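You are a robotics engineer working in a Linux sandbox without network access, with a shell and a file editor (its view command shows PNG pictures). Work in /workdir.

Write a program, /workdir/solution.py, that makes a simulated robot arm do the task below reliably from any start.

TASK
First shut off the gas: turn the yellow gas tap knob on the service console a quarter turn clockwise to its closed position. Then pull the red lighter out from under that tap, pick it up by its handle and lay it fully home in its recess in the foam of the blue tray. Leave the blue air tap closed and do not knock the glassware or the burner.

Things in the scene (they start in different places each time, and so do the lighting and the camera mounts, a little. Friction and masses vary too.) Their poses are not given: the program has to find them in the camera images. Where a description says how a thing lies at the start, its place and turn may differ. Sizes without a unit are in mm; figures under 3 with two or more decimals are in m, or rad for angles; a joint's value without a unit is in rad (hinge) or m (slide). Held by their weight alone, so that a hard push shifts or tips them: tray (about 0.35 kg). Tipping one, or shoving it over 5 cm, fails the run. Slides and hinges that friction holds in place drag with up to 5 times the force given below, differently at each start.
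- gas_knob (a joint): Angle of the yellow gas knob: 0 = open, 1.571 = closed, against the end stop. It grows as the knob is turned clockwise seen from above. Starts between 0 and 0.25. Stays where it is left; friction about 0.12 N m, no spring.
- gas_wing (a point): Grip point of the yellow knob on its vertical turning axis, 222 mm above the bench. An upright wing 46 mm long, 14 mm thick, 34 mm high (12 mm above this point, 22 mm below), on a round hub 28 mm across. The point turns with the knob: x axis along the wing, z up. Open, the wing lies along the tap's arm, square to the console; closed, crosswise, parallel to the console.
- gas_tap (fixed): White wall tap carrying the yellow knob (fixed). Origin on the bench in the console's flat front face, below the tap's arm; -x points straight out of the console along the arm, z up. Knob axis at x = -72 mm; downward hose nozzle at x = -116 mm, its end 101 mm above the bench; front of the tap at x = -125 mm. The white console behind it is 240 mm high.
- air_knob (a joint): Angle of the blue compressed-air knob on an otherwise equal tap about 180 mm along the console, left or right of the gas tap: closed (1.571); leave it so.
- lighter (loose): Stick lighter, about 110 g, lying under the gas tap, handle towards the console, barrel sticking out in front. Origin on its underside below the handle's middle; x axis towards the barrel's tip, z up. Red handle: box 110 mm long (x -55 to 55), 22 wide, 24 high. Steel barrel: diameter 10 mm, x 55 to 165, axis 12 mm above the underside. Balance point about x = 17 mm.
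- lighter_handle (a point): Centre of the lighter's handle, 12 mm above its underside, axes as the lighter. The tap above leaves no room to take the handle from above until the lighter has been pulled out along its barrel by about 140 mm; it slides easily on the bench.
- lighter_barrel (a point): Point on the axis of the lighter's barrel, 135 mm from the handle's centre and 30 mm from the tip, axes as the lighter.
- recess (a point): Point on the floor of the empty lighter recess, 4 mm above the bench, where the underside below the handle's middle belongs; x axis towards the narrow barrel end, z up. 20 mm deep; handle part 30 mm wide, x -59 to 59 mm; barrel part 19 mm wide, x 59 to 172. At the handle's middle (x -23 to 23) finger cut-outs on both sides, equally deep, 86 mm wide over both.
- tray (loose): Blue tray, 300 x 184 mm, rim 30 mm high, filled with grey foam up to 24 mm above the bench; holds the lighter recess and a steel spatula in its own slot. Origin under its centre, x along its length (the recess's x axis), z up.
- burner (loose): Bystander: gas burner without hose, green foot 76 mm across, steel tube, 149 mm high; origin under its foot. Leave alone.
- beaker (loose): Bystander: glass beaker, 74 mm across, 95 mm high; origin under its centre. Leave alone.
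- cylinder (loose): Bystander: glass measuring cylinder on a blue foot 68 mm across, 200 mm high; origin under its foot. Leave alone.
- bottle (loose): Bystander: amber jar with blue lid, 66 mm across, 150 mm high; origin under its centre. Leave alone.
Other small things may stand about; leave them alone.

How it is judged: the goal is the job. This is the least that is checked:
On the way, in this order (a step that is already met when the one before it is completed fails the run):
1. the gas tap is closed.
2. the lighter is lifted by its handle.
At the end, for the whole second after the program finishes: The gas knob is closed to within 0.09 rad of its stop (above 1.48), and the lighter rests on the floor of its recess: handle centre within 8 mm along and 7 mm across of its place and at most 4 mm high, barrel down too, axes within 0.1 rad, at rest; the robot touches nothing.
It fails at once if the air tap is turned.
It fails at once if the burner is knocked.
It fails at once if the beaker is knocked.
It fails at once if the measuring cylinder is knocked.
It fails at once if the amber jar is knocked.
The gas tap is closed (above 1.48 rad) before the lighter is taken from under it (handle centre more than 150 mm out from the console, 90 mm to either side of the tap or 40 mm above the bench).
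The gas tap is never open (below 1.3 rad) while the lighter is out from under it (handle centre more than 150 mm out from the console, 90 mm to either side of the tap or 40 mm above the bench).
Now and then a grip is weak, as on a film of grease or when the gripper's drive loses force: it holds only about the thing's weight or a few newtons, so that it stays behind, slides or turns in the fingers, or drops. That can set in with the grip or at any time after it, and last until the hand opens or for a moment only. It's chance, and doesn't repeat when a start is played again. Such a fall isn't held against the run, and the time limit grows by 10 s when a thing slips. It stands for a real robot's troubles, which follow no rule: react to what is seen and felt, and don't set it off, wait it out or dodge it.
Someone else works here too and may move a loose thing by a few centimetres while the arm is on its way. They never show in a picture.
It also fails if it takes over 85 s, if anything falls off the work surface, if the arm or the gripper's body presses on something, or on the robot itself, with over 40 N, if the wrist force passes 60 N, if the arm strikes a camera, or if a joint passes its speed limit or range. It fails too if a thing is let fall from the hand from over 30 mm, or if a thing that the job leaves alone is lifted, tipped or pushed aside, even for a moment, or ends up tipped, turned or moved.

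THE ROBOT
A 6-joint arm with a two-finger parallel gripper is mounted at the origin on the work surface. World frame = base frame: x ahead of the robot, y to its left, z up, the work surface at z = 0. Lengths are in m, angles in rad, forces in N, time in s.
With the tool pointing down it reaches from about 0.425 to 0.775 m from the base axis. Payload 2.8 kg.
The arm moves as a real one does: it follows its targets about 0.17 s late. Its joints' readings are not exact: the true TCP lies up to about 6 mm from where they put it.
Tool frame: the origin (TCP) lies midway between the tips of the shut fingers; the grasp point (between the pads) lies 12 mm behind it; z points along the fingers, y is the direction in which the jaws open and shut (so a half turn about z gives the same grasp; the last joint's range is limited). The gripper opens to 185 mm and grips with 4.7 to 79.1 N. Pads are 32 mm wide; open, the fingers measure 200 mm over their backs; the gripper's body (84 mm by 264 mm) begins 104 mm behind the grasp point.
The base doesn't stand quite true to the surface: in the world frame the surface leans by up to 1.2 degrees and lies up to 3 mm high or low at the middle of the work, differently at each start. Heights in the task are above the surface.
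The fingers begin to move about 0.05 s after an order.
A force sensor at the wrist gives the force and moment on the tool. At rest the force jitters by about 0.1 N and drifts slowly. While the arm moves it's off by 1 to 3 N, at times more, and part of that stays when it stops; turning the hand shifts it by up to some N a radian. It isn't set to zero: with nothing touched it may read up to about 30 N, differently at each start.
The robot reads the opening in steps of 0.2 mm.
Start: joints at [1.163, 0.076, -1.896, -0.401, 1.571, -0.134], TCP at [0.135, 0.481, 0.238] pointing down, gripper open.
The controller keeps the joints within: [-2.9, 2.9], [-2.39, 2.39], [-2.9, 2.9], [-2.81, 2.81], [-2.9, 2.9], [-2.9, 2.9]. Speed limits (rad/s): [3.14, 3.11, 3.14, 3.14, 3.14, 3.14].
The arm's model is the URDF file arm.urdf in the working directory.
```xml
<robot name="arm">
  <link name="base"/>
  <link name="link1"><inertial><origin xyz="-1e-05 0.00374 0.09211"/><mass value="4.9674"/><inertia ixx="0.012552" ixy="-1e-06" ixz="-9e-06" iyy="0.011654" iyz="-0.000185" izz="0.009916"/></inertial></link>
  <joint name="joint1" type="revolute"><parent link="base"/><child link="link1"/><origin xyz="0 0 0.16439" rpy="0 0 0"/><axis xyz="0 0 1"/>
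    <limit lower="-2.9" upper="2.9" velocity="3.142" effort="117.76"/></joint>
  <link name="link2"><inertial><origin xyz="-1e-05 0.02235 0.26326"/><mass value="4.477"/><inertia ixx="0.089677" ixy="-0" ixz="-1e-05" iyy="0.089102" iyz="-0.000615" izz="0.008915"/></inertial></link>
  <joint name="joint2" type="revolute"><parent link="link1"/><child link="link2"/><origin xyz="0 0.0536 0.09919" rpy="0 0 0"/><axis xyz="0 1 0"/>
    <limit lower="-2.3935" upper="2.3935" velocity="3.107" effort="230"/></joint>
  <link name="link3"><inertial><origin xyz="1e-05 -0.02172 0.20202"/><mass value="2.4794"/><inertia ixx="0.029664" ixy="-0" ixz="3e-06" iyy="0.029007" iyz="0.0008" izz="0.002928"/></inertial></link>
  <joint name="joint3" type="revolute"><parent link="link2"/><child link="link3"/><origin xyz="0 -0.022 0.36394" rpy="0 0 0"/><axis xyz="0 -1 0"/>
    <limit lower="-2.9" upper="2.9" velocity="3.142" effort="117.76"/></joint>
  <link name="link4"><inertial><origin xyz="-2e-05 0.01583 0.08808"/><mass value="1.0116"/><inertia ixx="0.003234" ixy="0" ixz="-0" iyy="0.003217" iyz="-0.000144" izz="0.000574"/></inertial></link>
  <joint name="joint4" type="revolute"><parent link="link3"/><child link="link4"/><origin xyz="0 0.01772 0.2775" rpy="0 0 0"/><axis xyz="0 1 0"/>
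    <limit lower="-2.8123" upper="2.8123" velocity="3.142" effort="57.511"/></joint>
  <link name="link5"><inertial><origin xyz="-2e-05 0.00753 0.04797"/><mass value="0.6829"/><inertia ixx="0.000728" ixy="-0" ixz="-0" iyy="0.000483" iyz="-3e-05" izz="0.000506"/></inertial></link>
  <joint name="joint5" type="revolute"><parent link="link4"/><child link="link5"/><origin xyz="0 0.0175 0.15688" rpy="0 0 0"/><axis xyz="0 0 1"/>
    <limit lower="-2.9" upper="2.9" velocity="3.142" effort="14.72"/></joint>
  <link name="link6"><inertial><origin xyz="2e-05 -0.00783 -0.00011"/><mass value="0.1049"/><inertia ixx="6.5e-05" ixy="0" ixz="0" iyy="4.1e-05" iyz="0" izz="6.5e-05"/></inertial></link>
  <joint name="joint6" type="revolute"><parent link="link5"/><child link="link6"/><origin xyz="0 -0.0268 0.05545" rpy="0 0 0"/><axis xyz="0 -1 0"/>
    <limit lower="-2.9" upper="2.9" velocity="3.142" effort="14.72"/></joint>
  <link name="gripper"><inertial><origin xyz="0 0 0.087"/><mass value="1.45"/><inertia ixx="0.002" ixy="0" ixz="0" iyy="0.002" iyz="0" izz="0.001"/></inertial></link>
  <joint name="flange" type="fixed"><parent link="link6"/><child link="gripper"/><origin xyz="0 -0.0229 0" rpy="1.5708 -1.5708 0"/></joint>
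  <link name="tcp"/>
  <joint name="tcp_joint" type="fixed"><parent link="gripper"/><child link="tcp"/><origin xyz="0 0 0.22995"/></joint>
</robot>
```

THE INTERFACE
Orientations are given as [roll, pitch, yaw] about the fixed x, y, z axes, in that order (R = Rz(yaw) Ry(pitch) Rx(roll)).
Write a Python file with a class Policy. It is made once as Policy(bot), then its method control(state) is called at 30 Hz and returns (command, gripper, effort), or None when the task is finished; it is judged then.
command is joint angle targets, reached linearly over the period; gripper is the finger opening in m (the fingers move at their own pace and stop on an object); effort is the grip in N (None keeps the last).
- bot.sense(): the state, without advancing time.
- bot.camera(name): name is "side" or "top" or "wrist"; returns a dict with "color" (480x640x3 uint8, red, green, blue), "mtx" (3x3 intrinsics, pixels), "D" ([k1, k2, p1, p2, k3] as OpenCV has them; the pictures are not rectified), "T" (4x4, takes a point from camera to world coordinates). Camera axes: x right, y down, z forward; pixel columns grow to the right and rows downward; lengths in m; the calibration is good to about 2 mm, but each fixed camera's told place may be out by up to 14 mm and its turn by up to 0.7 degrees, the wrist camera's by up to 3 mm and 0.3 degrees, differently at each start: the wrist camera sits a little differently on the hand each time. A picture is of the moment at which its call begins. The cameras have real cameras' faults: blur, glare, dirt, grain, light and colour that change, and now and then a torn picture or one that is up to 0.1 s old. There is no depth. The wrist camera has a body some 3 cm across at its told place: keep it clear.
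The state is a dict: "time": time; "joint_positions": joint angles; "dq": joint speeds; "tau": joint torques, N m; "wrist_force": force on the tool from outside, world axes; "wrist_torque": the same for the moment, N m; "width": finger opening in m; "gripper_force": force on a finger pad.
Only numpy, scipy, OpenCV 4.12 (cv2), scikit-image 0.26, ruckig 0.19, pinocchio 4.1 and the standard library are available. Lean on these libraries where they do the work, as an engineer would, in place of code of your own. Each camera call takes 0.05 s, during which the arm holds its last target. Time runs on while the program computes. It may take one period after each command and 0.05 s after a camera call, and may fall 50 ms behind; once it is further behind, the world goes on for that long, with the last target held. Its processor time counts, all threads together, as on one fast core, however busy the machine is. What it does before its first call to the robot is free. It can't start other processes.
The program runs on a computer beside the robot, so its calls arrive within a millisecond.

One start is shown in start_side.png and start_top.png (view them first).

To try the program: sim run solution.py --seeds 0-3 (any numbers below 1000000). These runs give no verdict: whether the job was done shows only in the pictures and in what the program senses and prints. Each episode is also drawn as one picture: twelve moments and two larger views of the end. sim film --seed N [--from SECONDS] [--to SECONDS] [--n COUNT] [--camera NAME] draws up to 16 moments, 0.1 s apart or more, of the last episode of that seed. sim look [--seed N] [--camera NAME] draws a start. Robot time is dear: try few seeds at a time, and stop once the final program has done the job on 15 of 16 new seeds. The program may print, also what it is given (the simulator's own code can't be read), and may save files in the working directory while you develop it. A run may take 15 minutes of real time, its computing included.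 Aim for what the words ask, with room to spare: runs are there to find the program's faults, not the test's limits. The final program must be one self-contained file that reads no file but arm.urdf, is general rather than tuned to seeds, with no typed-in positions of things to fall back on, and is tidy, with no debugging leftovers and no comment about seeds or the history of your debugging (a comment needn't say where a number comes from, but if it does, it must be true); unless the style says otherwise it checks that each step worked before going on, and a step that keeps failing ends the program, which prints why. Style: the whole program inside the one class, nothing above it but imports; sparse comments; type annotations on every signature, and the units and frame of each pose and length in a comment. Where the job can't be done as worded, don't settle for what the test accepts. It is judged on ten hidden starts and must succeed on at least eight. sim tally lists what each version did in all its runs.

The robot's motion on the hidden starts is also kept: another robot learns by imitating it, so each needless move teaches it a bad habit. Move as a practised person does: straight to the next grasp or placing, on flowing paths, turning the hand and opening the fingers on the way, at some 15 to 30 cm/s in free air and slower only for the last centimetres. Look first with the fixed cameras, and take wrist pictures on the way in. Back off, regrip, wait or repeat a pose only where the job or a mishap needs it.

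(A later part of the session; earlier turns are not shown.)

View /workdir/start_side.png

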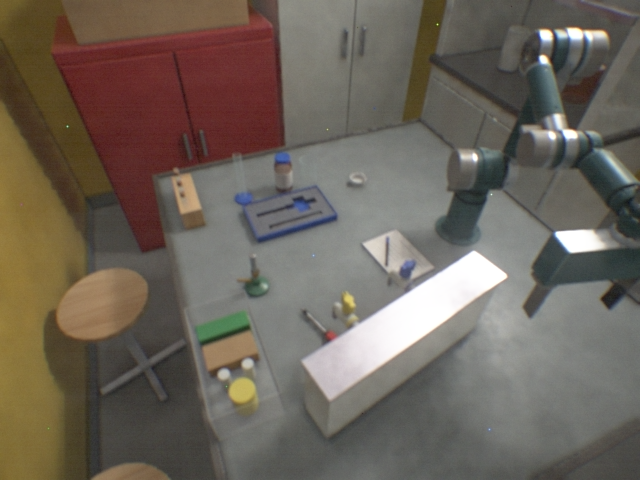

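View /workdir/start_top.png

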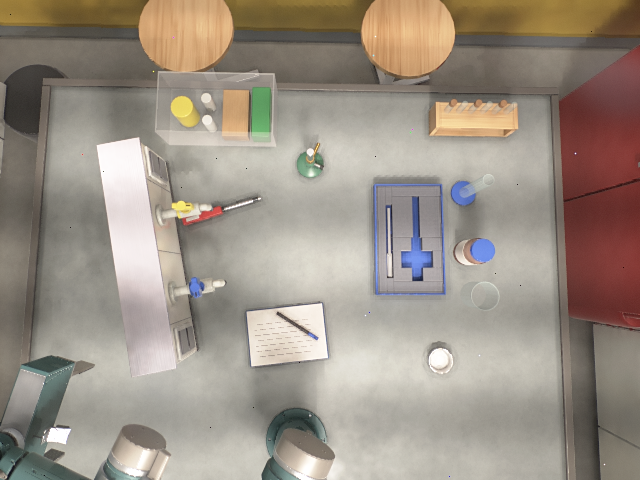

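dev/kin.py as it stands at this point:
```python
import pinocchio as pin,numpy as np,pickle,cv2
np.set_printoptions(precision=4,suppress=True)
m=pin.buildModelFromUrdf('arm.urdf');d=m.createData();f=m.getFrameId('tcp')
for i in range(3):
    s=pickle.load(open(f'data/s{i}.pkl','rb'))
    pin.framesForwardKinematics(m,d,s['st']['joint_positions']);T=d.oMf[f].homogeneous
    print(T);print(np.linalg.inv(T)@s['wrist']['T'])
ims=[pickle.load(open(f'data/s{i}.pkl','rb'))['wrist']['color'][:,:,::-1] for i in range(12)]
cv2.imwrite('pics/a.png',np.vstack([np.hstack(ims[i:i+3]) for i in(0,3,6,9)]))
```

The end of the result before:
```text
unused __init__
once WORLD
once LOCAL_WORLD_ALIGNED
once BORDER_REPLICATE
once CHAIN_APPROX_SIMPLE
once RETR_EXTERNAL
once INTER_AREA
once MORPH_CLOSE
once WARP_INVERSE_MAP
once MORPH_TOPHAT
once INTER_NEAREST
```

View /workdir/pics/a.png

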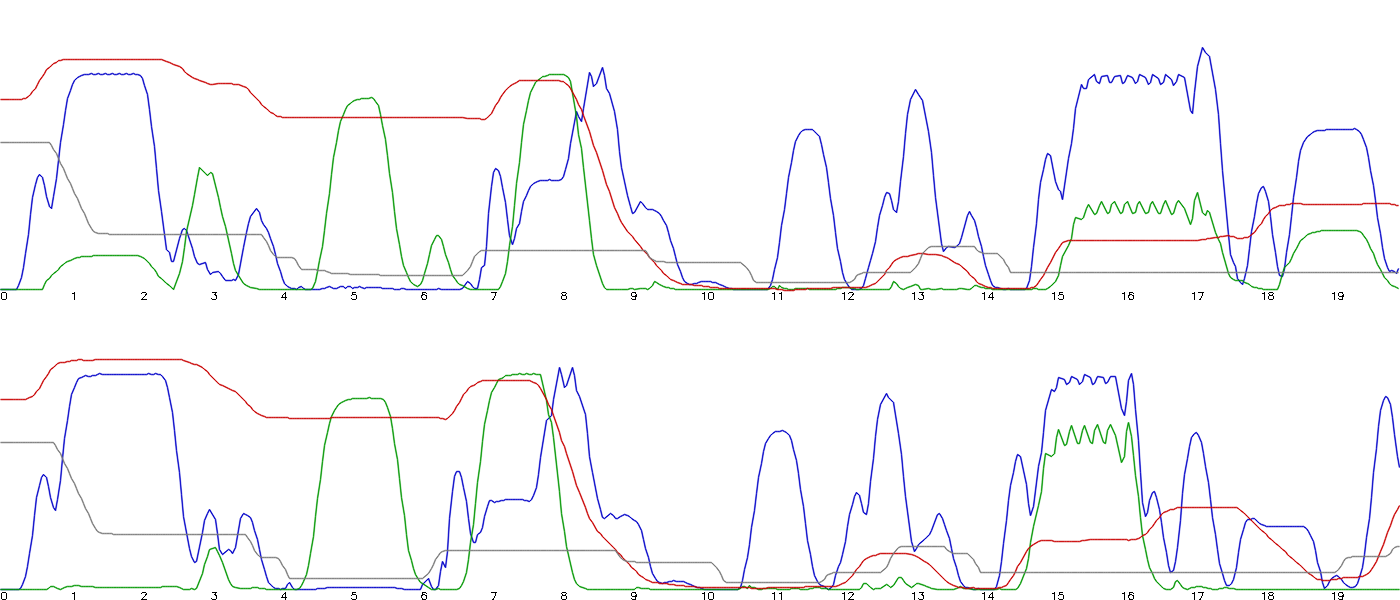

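```bash
cd /workdir && md5sum solution.py && sim run solution.py --seeds 100-107 | tee dev/final1.log
```

```text
6faf9875eb0e0699d790e8523f11afa7  solution.py
seed 100: ran (20.06 s, 0.06 s of it while the program computed)
  peaks (forces smoothed over 0.04 s; joint_speed as a share of its limit): {'wrist_N': 21.52, 'joint_speed': 0.5}
  printed:
    Done: the gas is off and the lighter is home.
seed 101: ran (19.73 s, 0.05 s of it while the program computed)
  peaks (forces smoothed over 0.04 s; joint_speed as a share of its limit): {'wrist_N': 22.29, 'joint_speed': 0.51}
  printed:
    Done: the gas is off and the lighter is home.
seed 102: ran (19.57 s)
  peaks (forces smoothed over 0.04 s; joint_speed as a share of its limit): {'wrist_N': 4.47, 'joint_speed': 0.53}; upsets: ['tray was moved 26 mm at 15.2 s']
  printed:
    Done: the gas is off and the lighter is home.
seed 103: ran (19.98 s)
  peaks (forces smoothed over 0.04 s; joint_speed as a share of its limit): {'wrist_N': 8.58, 'joint_speed': 0.38}; upsets: ['tray was moved 18 mm at 15.6 s']
  printed:
    Done: the gas is off and the lighter is home.
seed 104: ran (19.35 s)
  peaks (forces smoothed over 0.04 s; joint_speed as a share of its limit): {'wrist_N': 13.74, 'joint_speed': 0.57}
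  printed:
    Done: the gas is off and the lighter is home.
seed 105: ran (19.32 s)
  peaks (forces smoothed over 0.04 s; joint_speed as a share of its limit): {'wrist_N': 20.38, 'joint_speed': 0.44}; upsets: ['tray was moved 29 mm at 15.0 s']
  printed:
    Done: the gas is off and the lighter is home.
seed 106: ran (19.21 s, 0.06 s of it while the program computed)
  peaks (forces smoothed over 0.04 s; joint_speed as a share of its limit): {'wrist_N': 11.96, 'joint_speed': 0.53}
  printed:
    Done: the gas is off and the lighter is home.
seed 107: ran (19.77 s)
  peaks (forces smoothed over 0.04 s; joint_speed as a share of its limit): {'wrist_N': 14.71, 'joint_speed': 0.5}
  printed:
    Done: the gas is off and the lighter is home.
seed 100 drawn, picture: /workdir/pics/film_67_100.png
seed 101 drawn, picture: /workdir/pics/film_67_101.png
seed 102 drawn, picture: /workdir/pics/film_67_102.png
seed 103 drawn, picture: /workdir/pics/film_67_103.png
seed 104 drawn, picture: /workdir/pics/film_67_104.png
seed 105 drawn, picture: /workdir/pics/film_67_105.png
seed 106 drawn, picture: /workdir/pics/film_67_106.png
seed 107 drawn, picture: /workdir/pics/film_67_107.png
8 run
```

```bash
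cd /workdir && cat > dev/ends.py <<'E'
import sys,glob,cv2,numpy as np
ims=[]
for s in sys.argv[1:]:
    im=cv2.imread(sorted(glob.glob(f'pics/film_*_{s}.png'))[-1])[675:]
    a=np.hstack([im[:350,130:430],im[70:420,650:1150]]).copy();cv2.putText(a,s,(5,340),0,.8,(0,255,255),2);ims.append(a)
cv2.imwrite('pics/a.png',np.vstack([np.hstack(ims[i:i+2]) for i in range(0,len(ims),2)]))
E
python dev/ends.py $(seq 100 107)
```

View /workdir/pics/a.png

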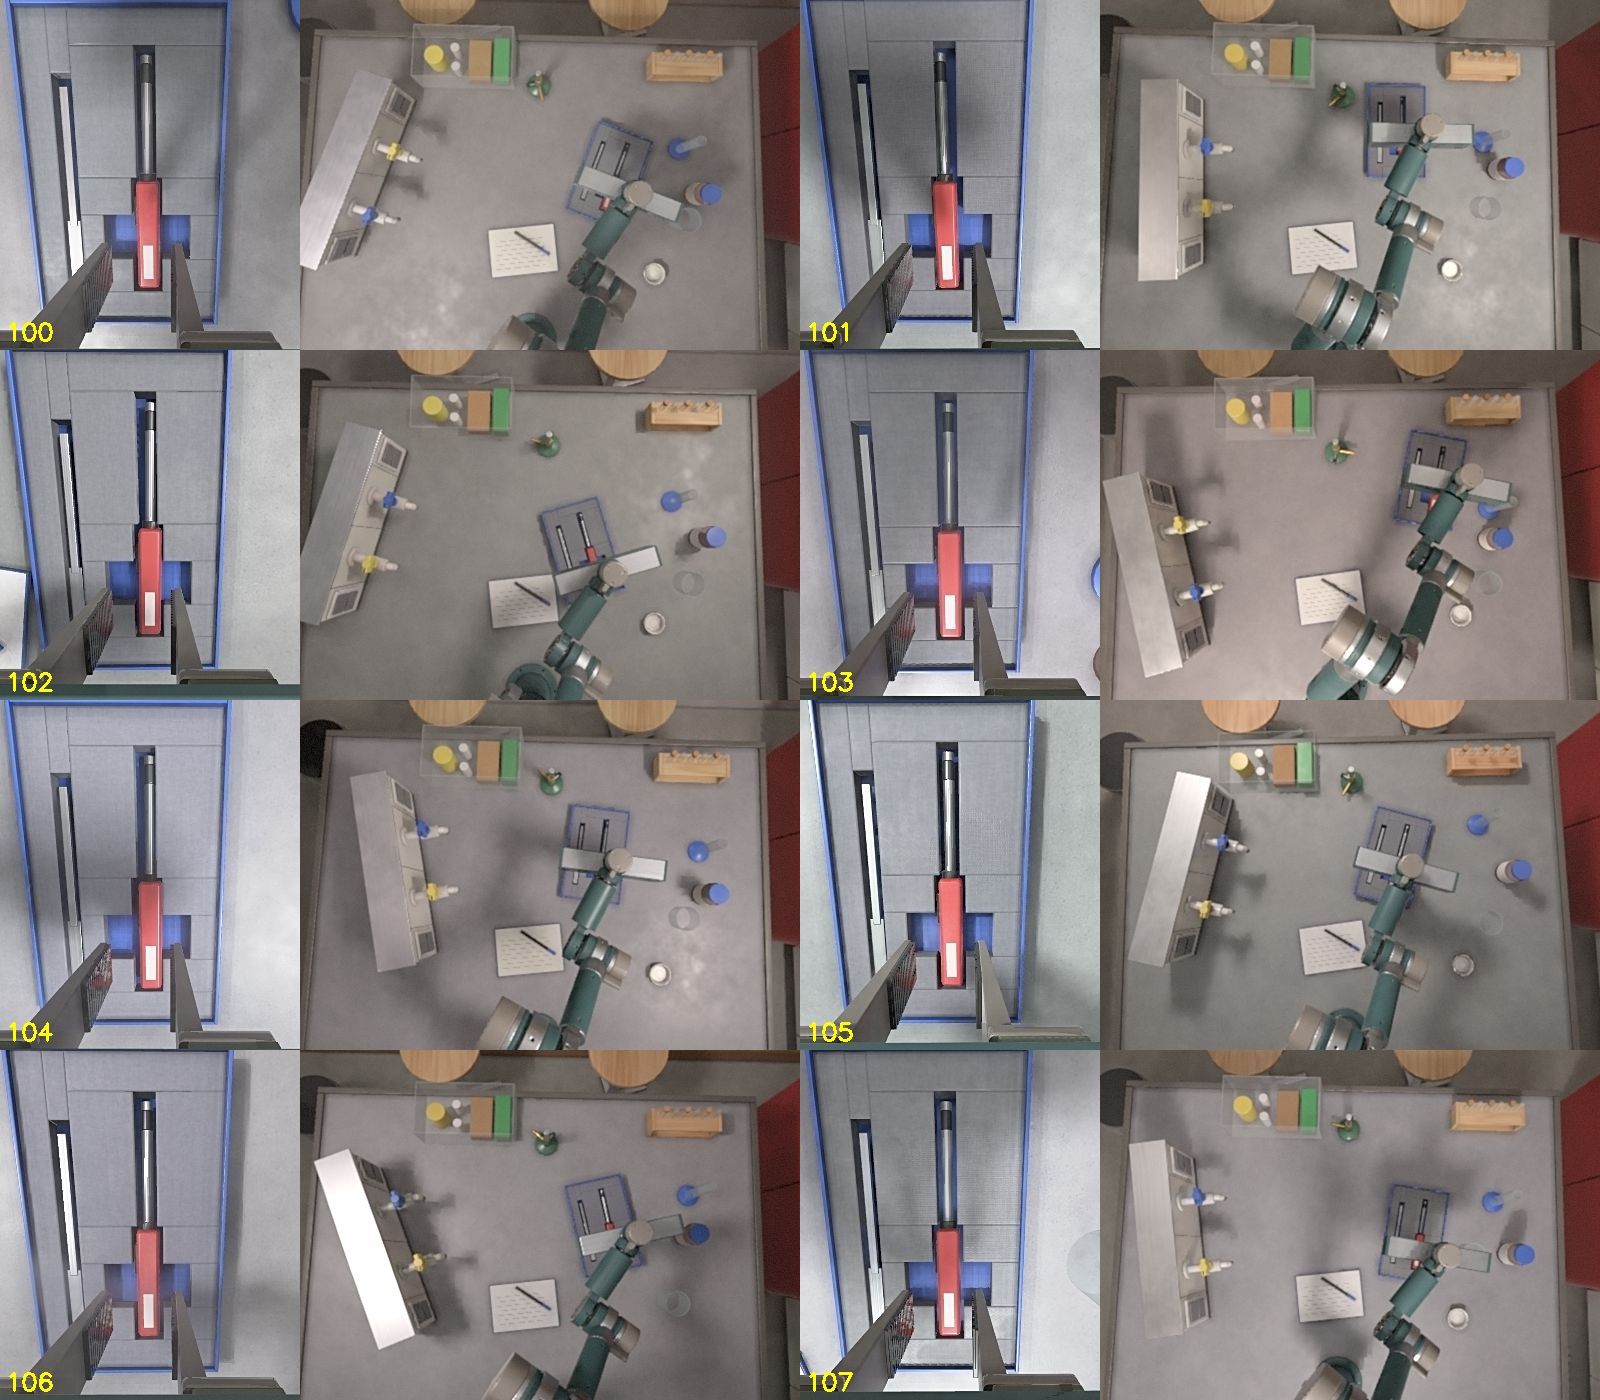

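```bash
cd /workdir && sim run solution.py --seeds 108-115 | tee dev/final2.log | grep -v drawn; python dev/ends.py $(seq 108 115); sim tally; md5sum solution.py
```

View /workdir/pics/a.png

```text
seed 108: ran (18.93 s)
  peaks (forces smoothed over 0.04 s; joint_speed as a share of its limit): {'wrist_N': 8.85, 'joint_speed': 0.48}; upsets: ['tray was moved 27 mm at 10.9 s']
  printed:
    Done: the gas is off and the lighter is home.
seed 109: ran (20.36 s, 0.07 s of it while the program computed)
  peaks (forces smoothed over 0.04 s; joint_speed as a share of its limit): {'wrist_N': 25.06, 'joint_speed': 0.38}
  printed:
    Done: the gas is off and the lighter is home.
seed 110: ran (20.0 s)
  peaks (forces smoothed over 0.04 s; joint_speed as a share of its limit): {'wrist_N': 11.64, 'joint_speed': 0.46}
  printed:
    Done: the gas is off and the lighter is home.
seed 111: ran (26.61 s, 0.11 s of it while the program computed)
  peaks (forces smoothed over 0.04 s; joint_speed as a share of its limit): {'wrist_N': 21.99, 'joint_speed': 0.46}
  printed:
    The barrel is not in the fingers; looking for it again.
    Done: the gas is off and the lighter is home.
seed 112: ran (19.92 s)
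  peaks (forces smoothed over 0.04 s; joint_speed as a share of its limit): {'wrist_N': 23.25, 'joint_speed': 0.55}
  printed:
    Done: the gas is off and the lighter is home.
seed 113: ran (19.08 s)
  peaks (forces smoothed over 0.04 s; joint_speed as a share of its limit): {'wrist_N': 15.18, 'joint_speed': 0.55}
  printed:
    Done: the gas is off and the lighter is home.
seed 114: ran (19.73 s, 0.05 s of it while the program computed)
  peaks (forces smoothed over 0.04 s; joint_speed as a share of its limit): {'wrist_N': 18.95, 'joint_speed': 0.54}
  printed:
    Done: the gas is off and the lighter is home.
seed 115: ran (18.95 s)
  peaks (forces smoothed over 0.04 s; joint_speed as a share of its limit): {'wrist_N': 22.87, 'joint_speed': 0.59}
  printed:
    Done: the gas is off and the lighter is home.
8 run
versions 1-2: 15 runs
version 3, dev/logged.py: 1 runs, on seeds 5; peak wrist force 7 N, highest fall 0 mm, largest shift of a thing to be left alone 0 mm
version 4, dev/logged.py: 6 runs, on seeds 6-11; peak wrist force 37 N, highest fall 4 mm, largest shift of a thing to be left alone 5 mm
version 5, dev/logged.py: 6 runs, on seeds 12-17; peak wrist force 80 N, highest fall 10 mm, largest shift of a thing to be left alone 0 mm
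version 6, dev/logged.py: 6 runs, on seeds 16,18-22; peak wrist force 40 N, highest fall 2 mm, largest shift of a thing to be left alone 0 mm
version 7, dev/logged.py: 4 runs, on seeds 23-26; peak wrist force 18 N, highest fall 0 mm, largest shift of a thing to be left alone 0 mm
version 8, dev/logged.py: 4 runs, on seeds 27-30; peak wrist force 39 N, highest fall 15 mm, largest shift of a thing to be left alone 0 mm
version 9, dev/logged.py: 4 runs, on seeds 30-33; peak wrist force 43 N, highest fall 18 mm, largest shift of a thing to be left alone 0 mm
version 10, dev/logged.py: 4 runs, on seeds 30,34-36; peak wrist force 62 N, highest fall 19 mm, largest shift of a thing to be left alone 0 mm
version 11, dev/logged.py: 4 runs, on seeds 34-37; peak wrist force 27 N, highest fall 23 mm, largest shift of a thing to be left alone 67 mm
version 12, dev/logged.py: 3 runs, on seeds 38-40; peak wrist force 30 N, highest fall 59 mm, largest shift of a thing to be left alone 2 mm
version 13, dev/logged.py: 2 runs, on seeds 39,41; peak wrist force 15 N, highest fall 1 mm, largest shift of a thing to be left alone 0 mm
version 14, solution.py as it stands: 16 runs, on seeds 100-115; peak wrist force 25 N, highest fall 2 mm, largest shift of a thing to be left alone 0 mm
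6faf9875eb0e0699d790e8523f11afa7  solution.py
```

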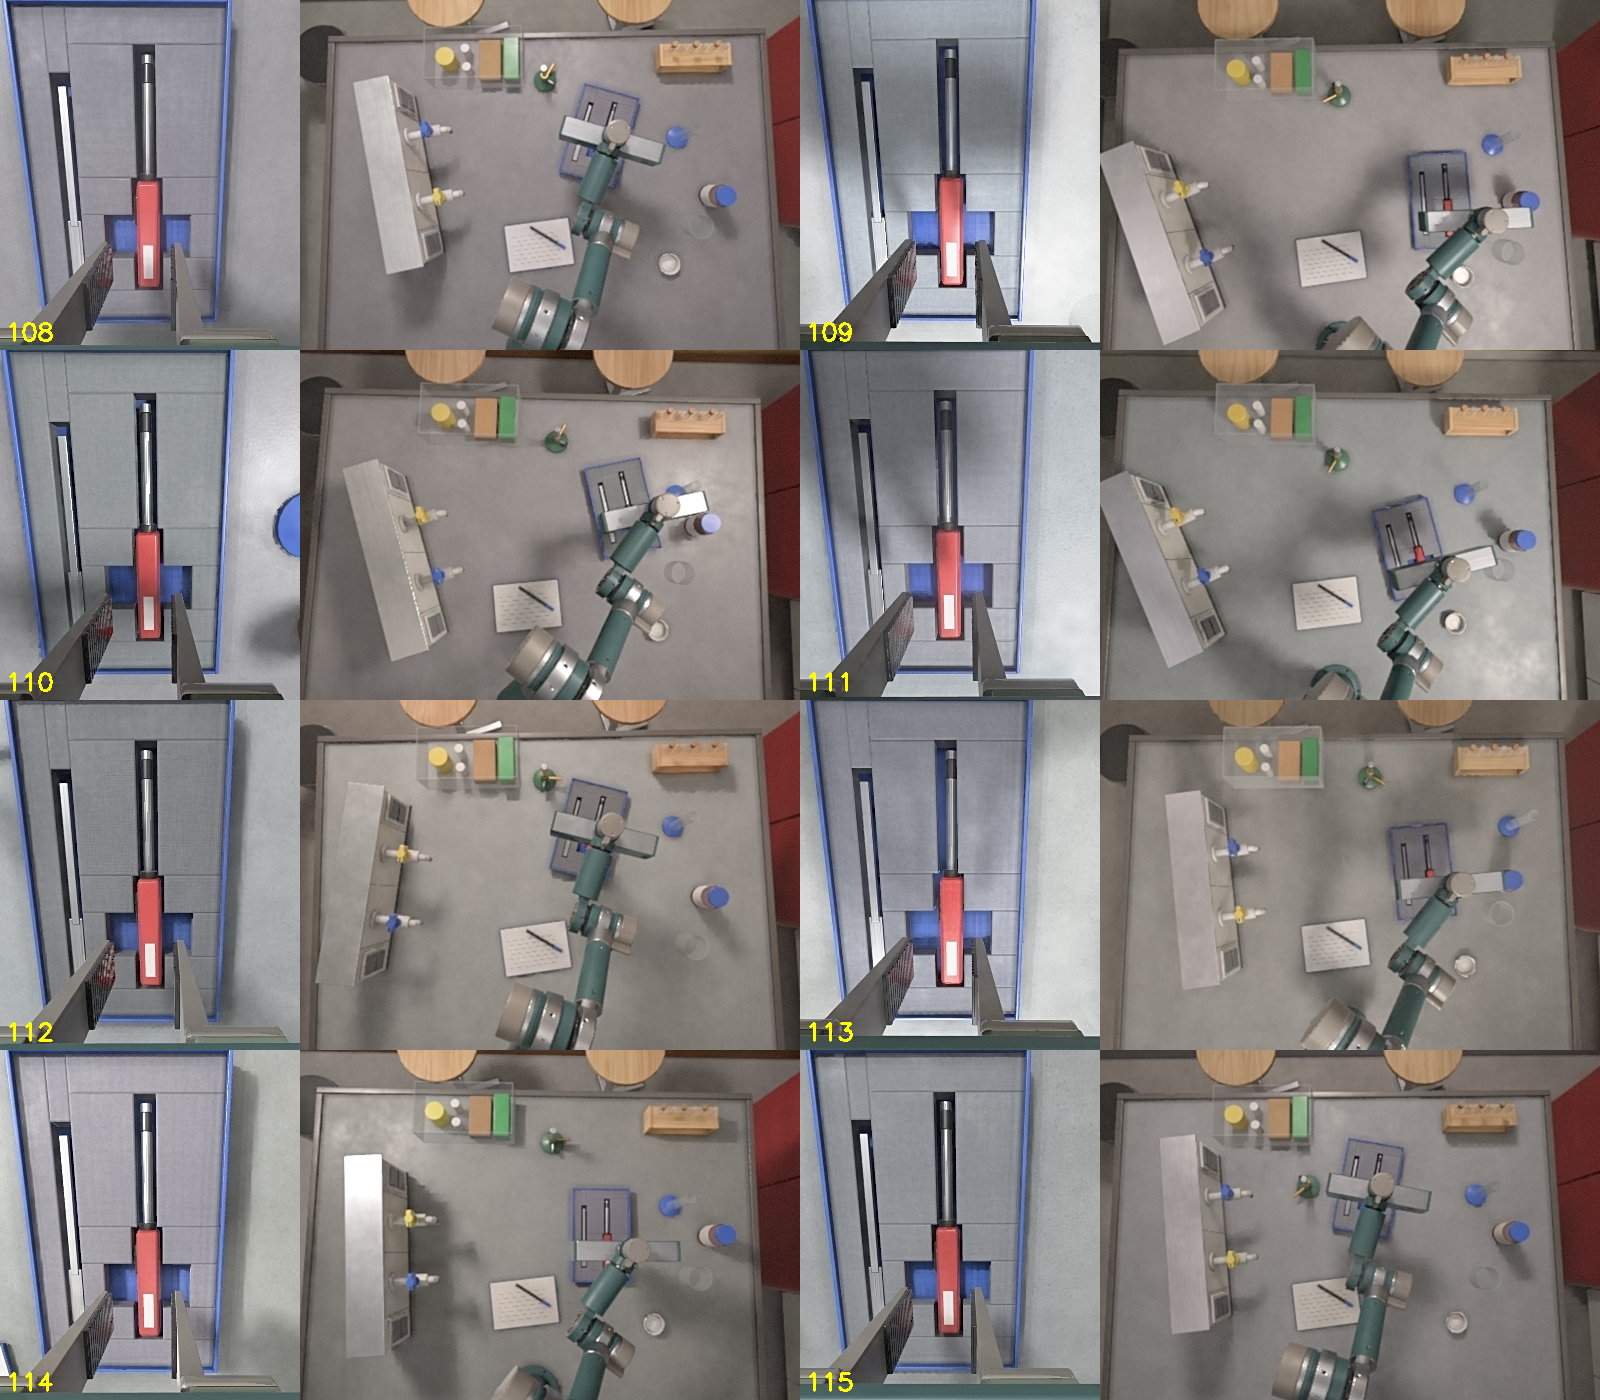

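View /workdir/pics/film_54_35.png

```bash
cd /workdir && sim film --seed 111 --from 9.6 --to 13 --n 12 --camera wrist; grep -n -i "seed\|debug\|todo\|pickle\|open(" solution.py; wc -l solution.py
```

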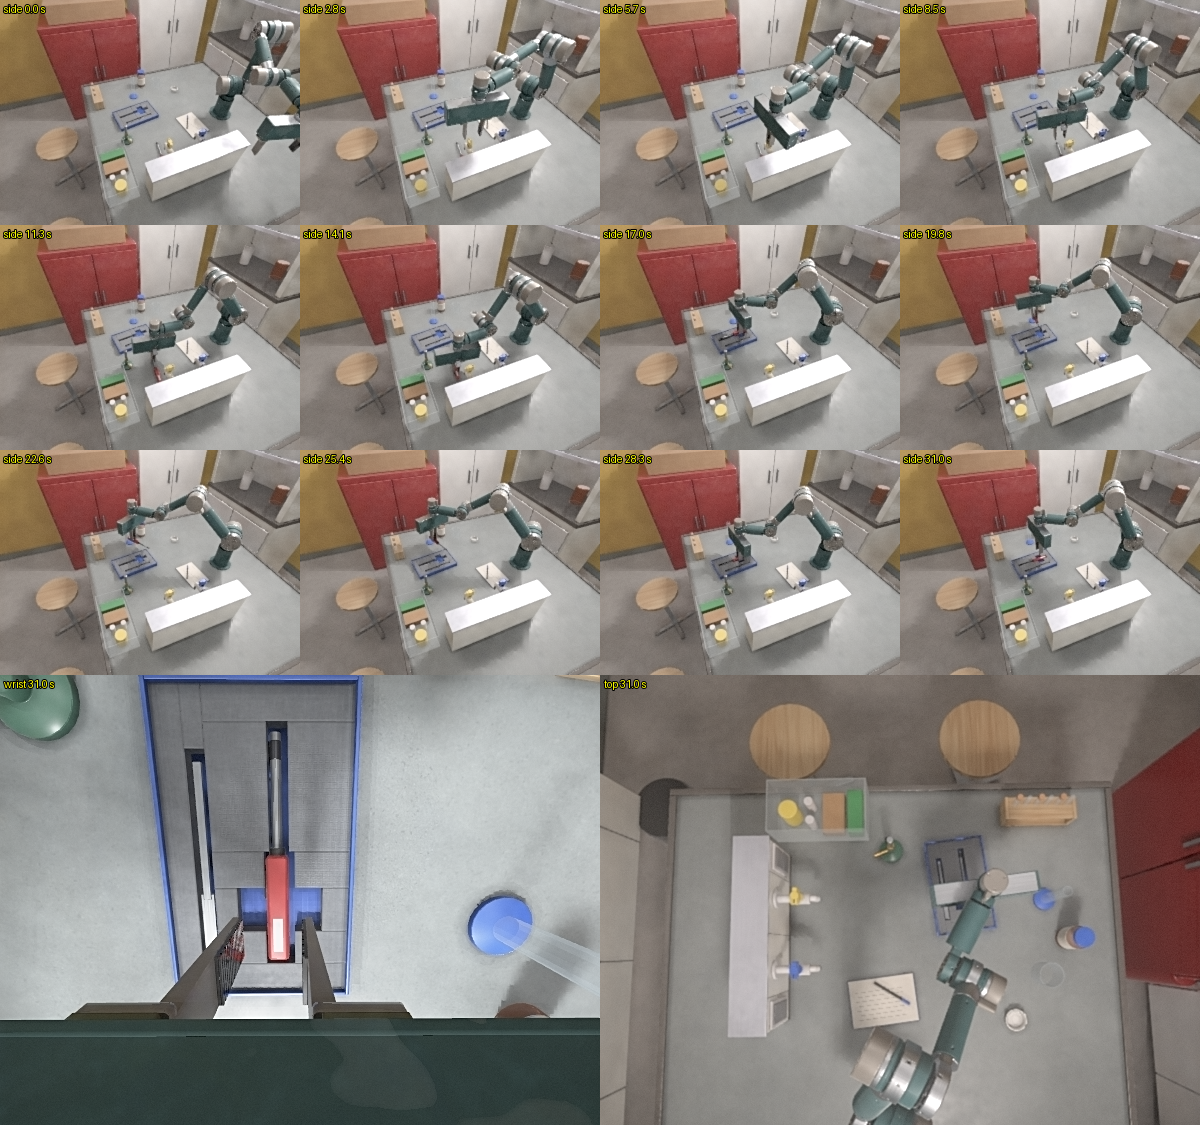

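```text
picture: /workdir/pics/part_2_111.png
1146 solution.py
```

View /workdir/pics/part_2_111.png

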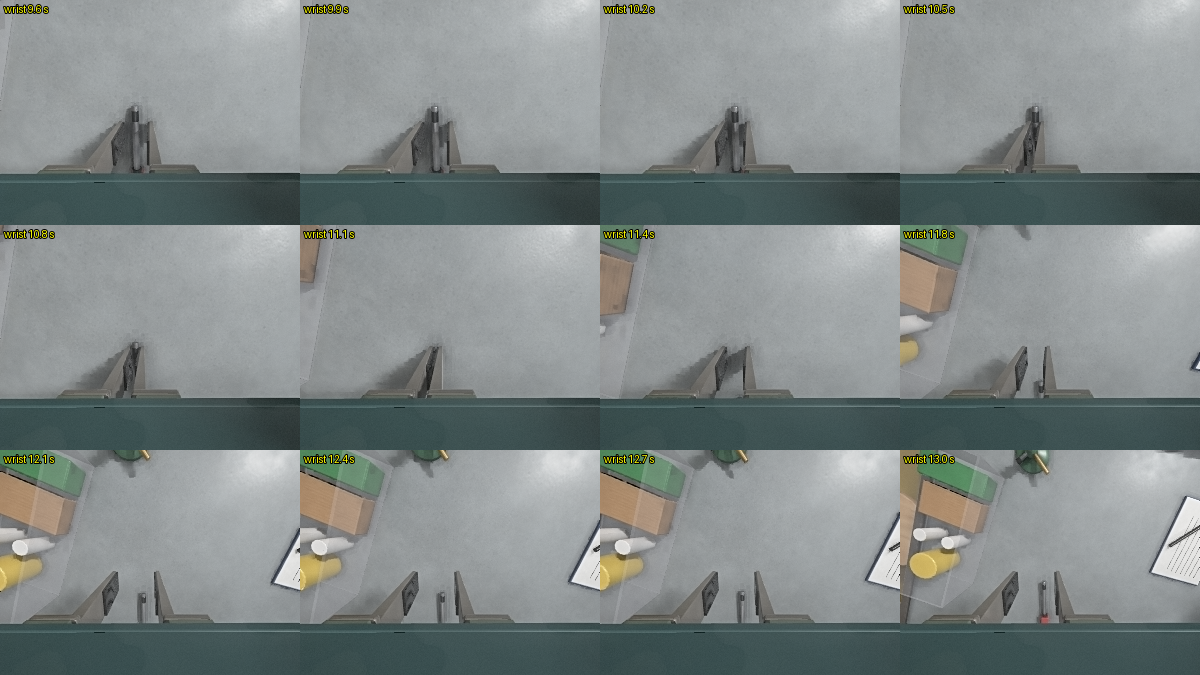

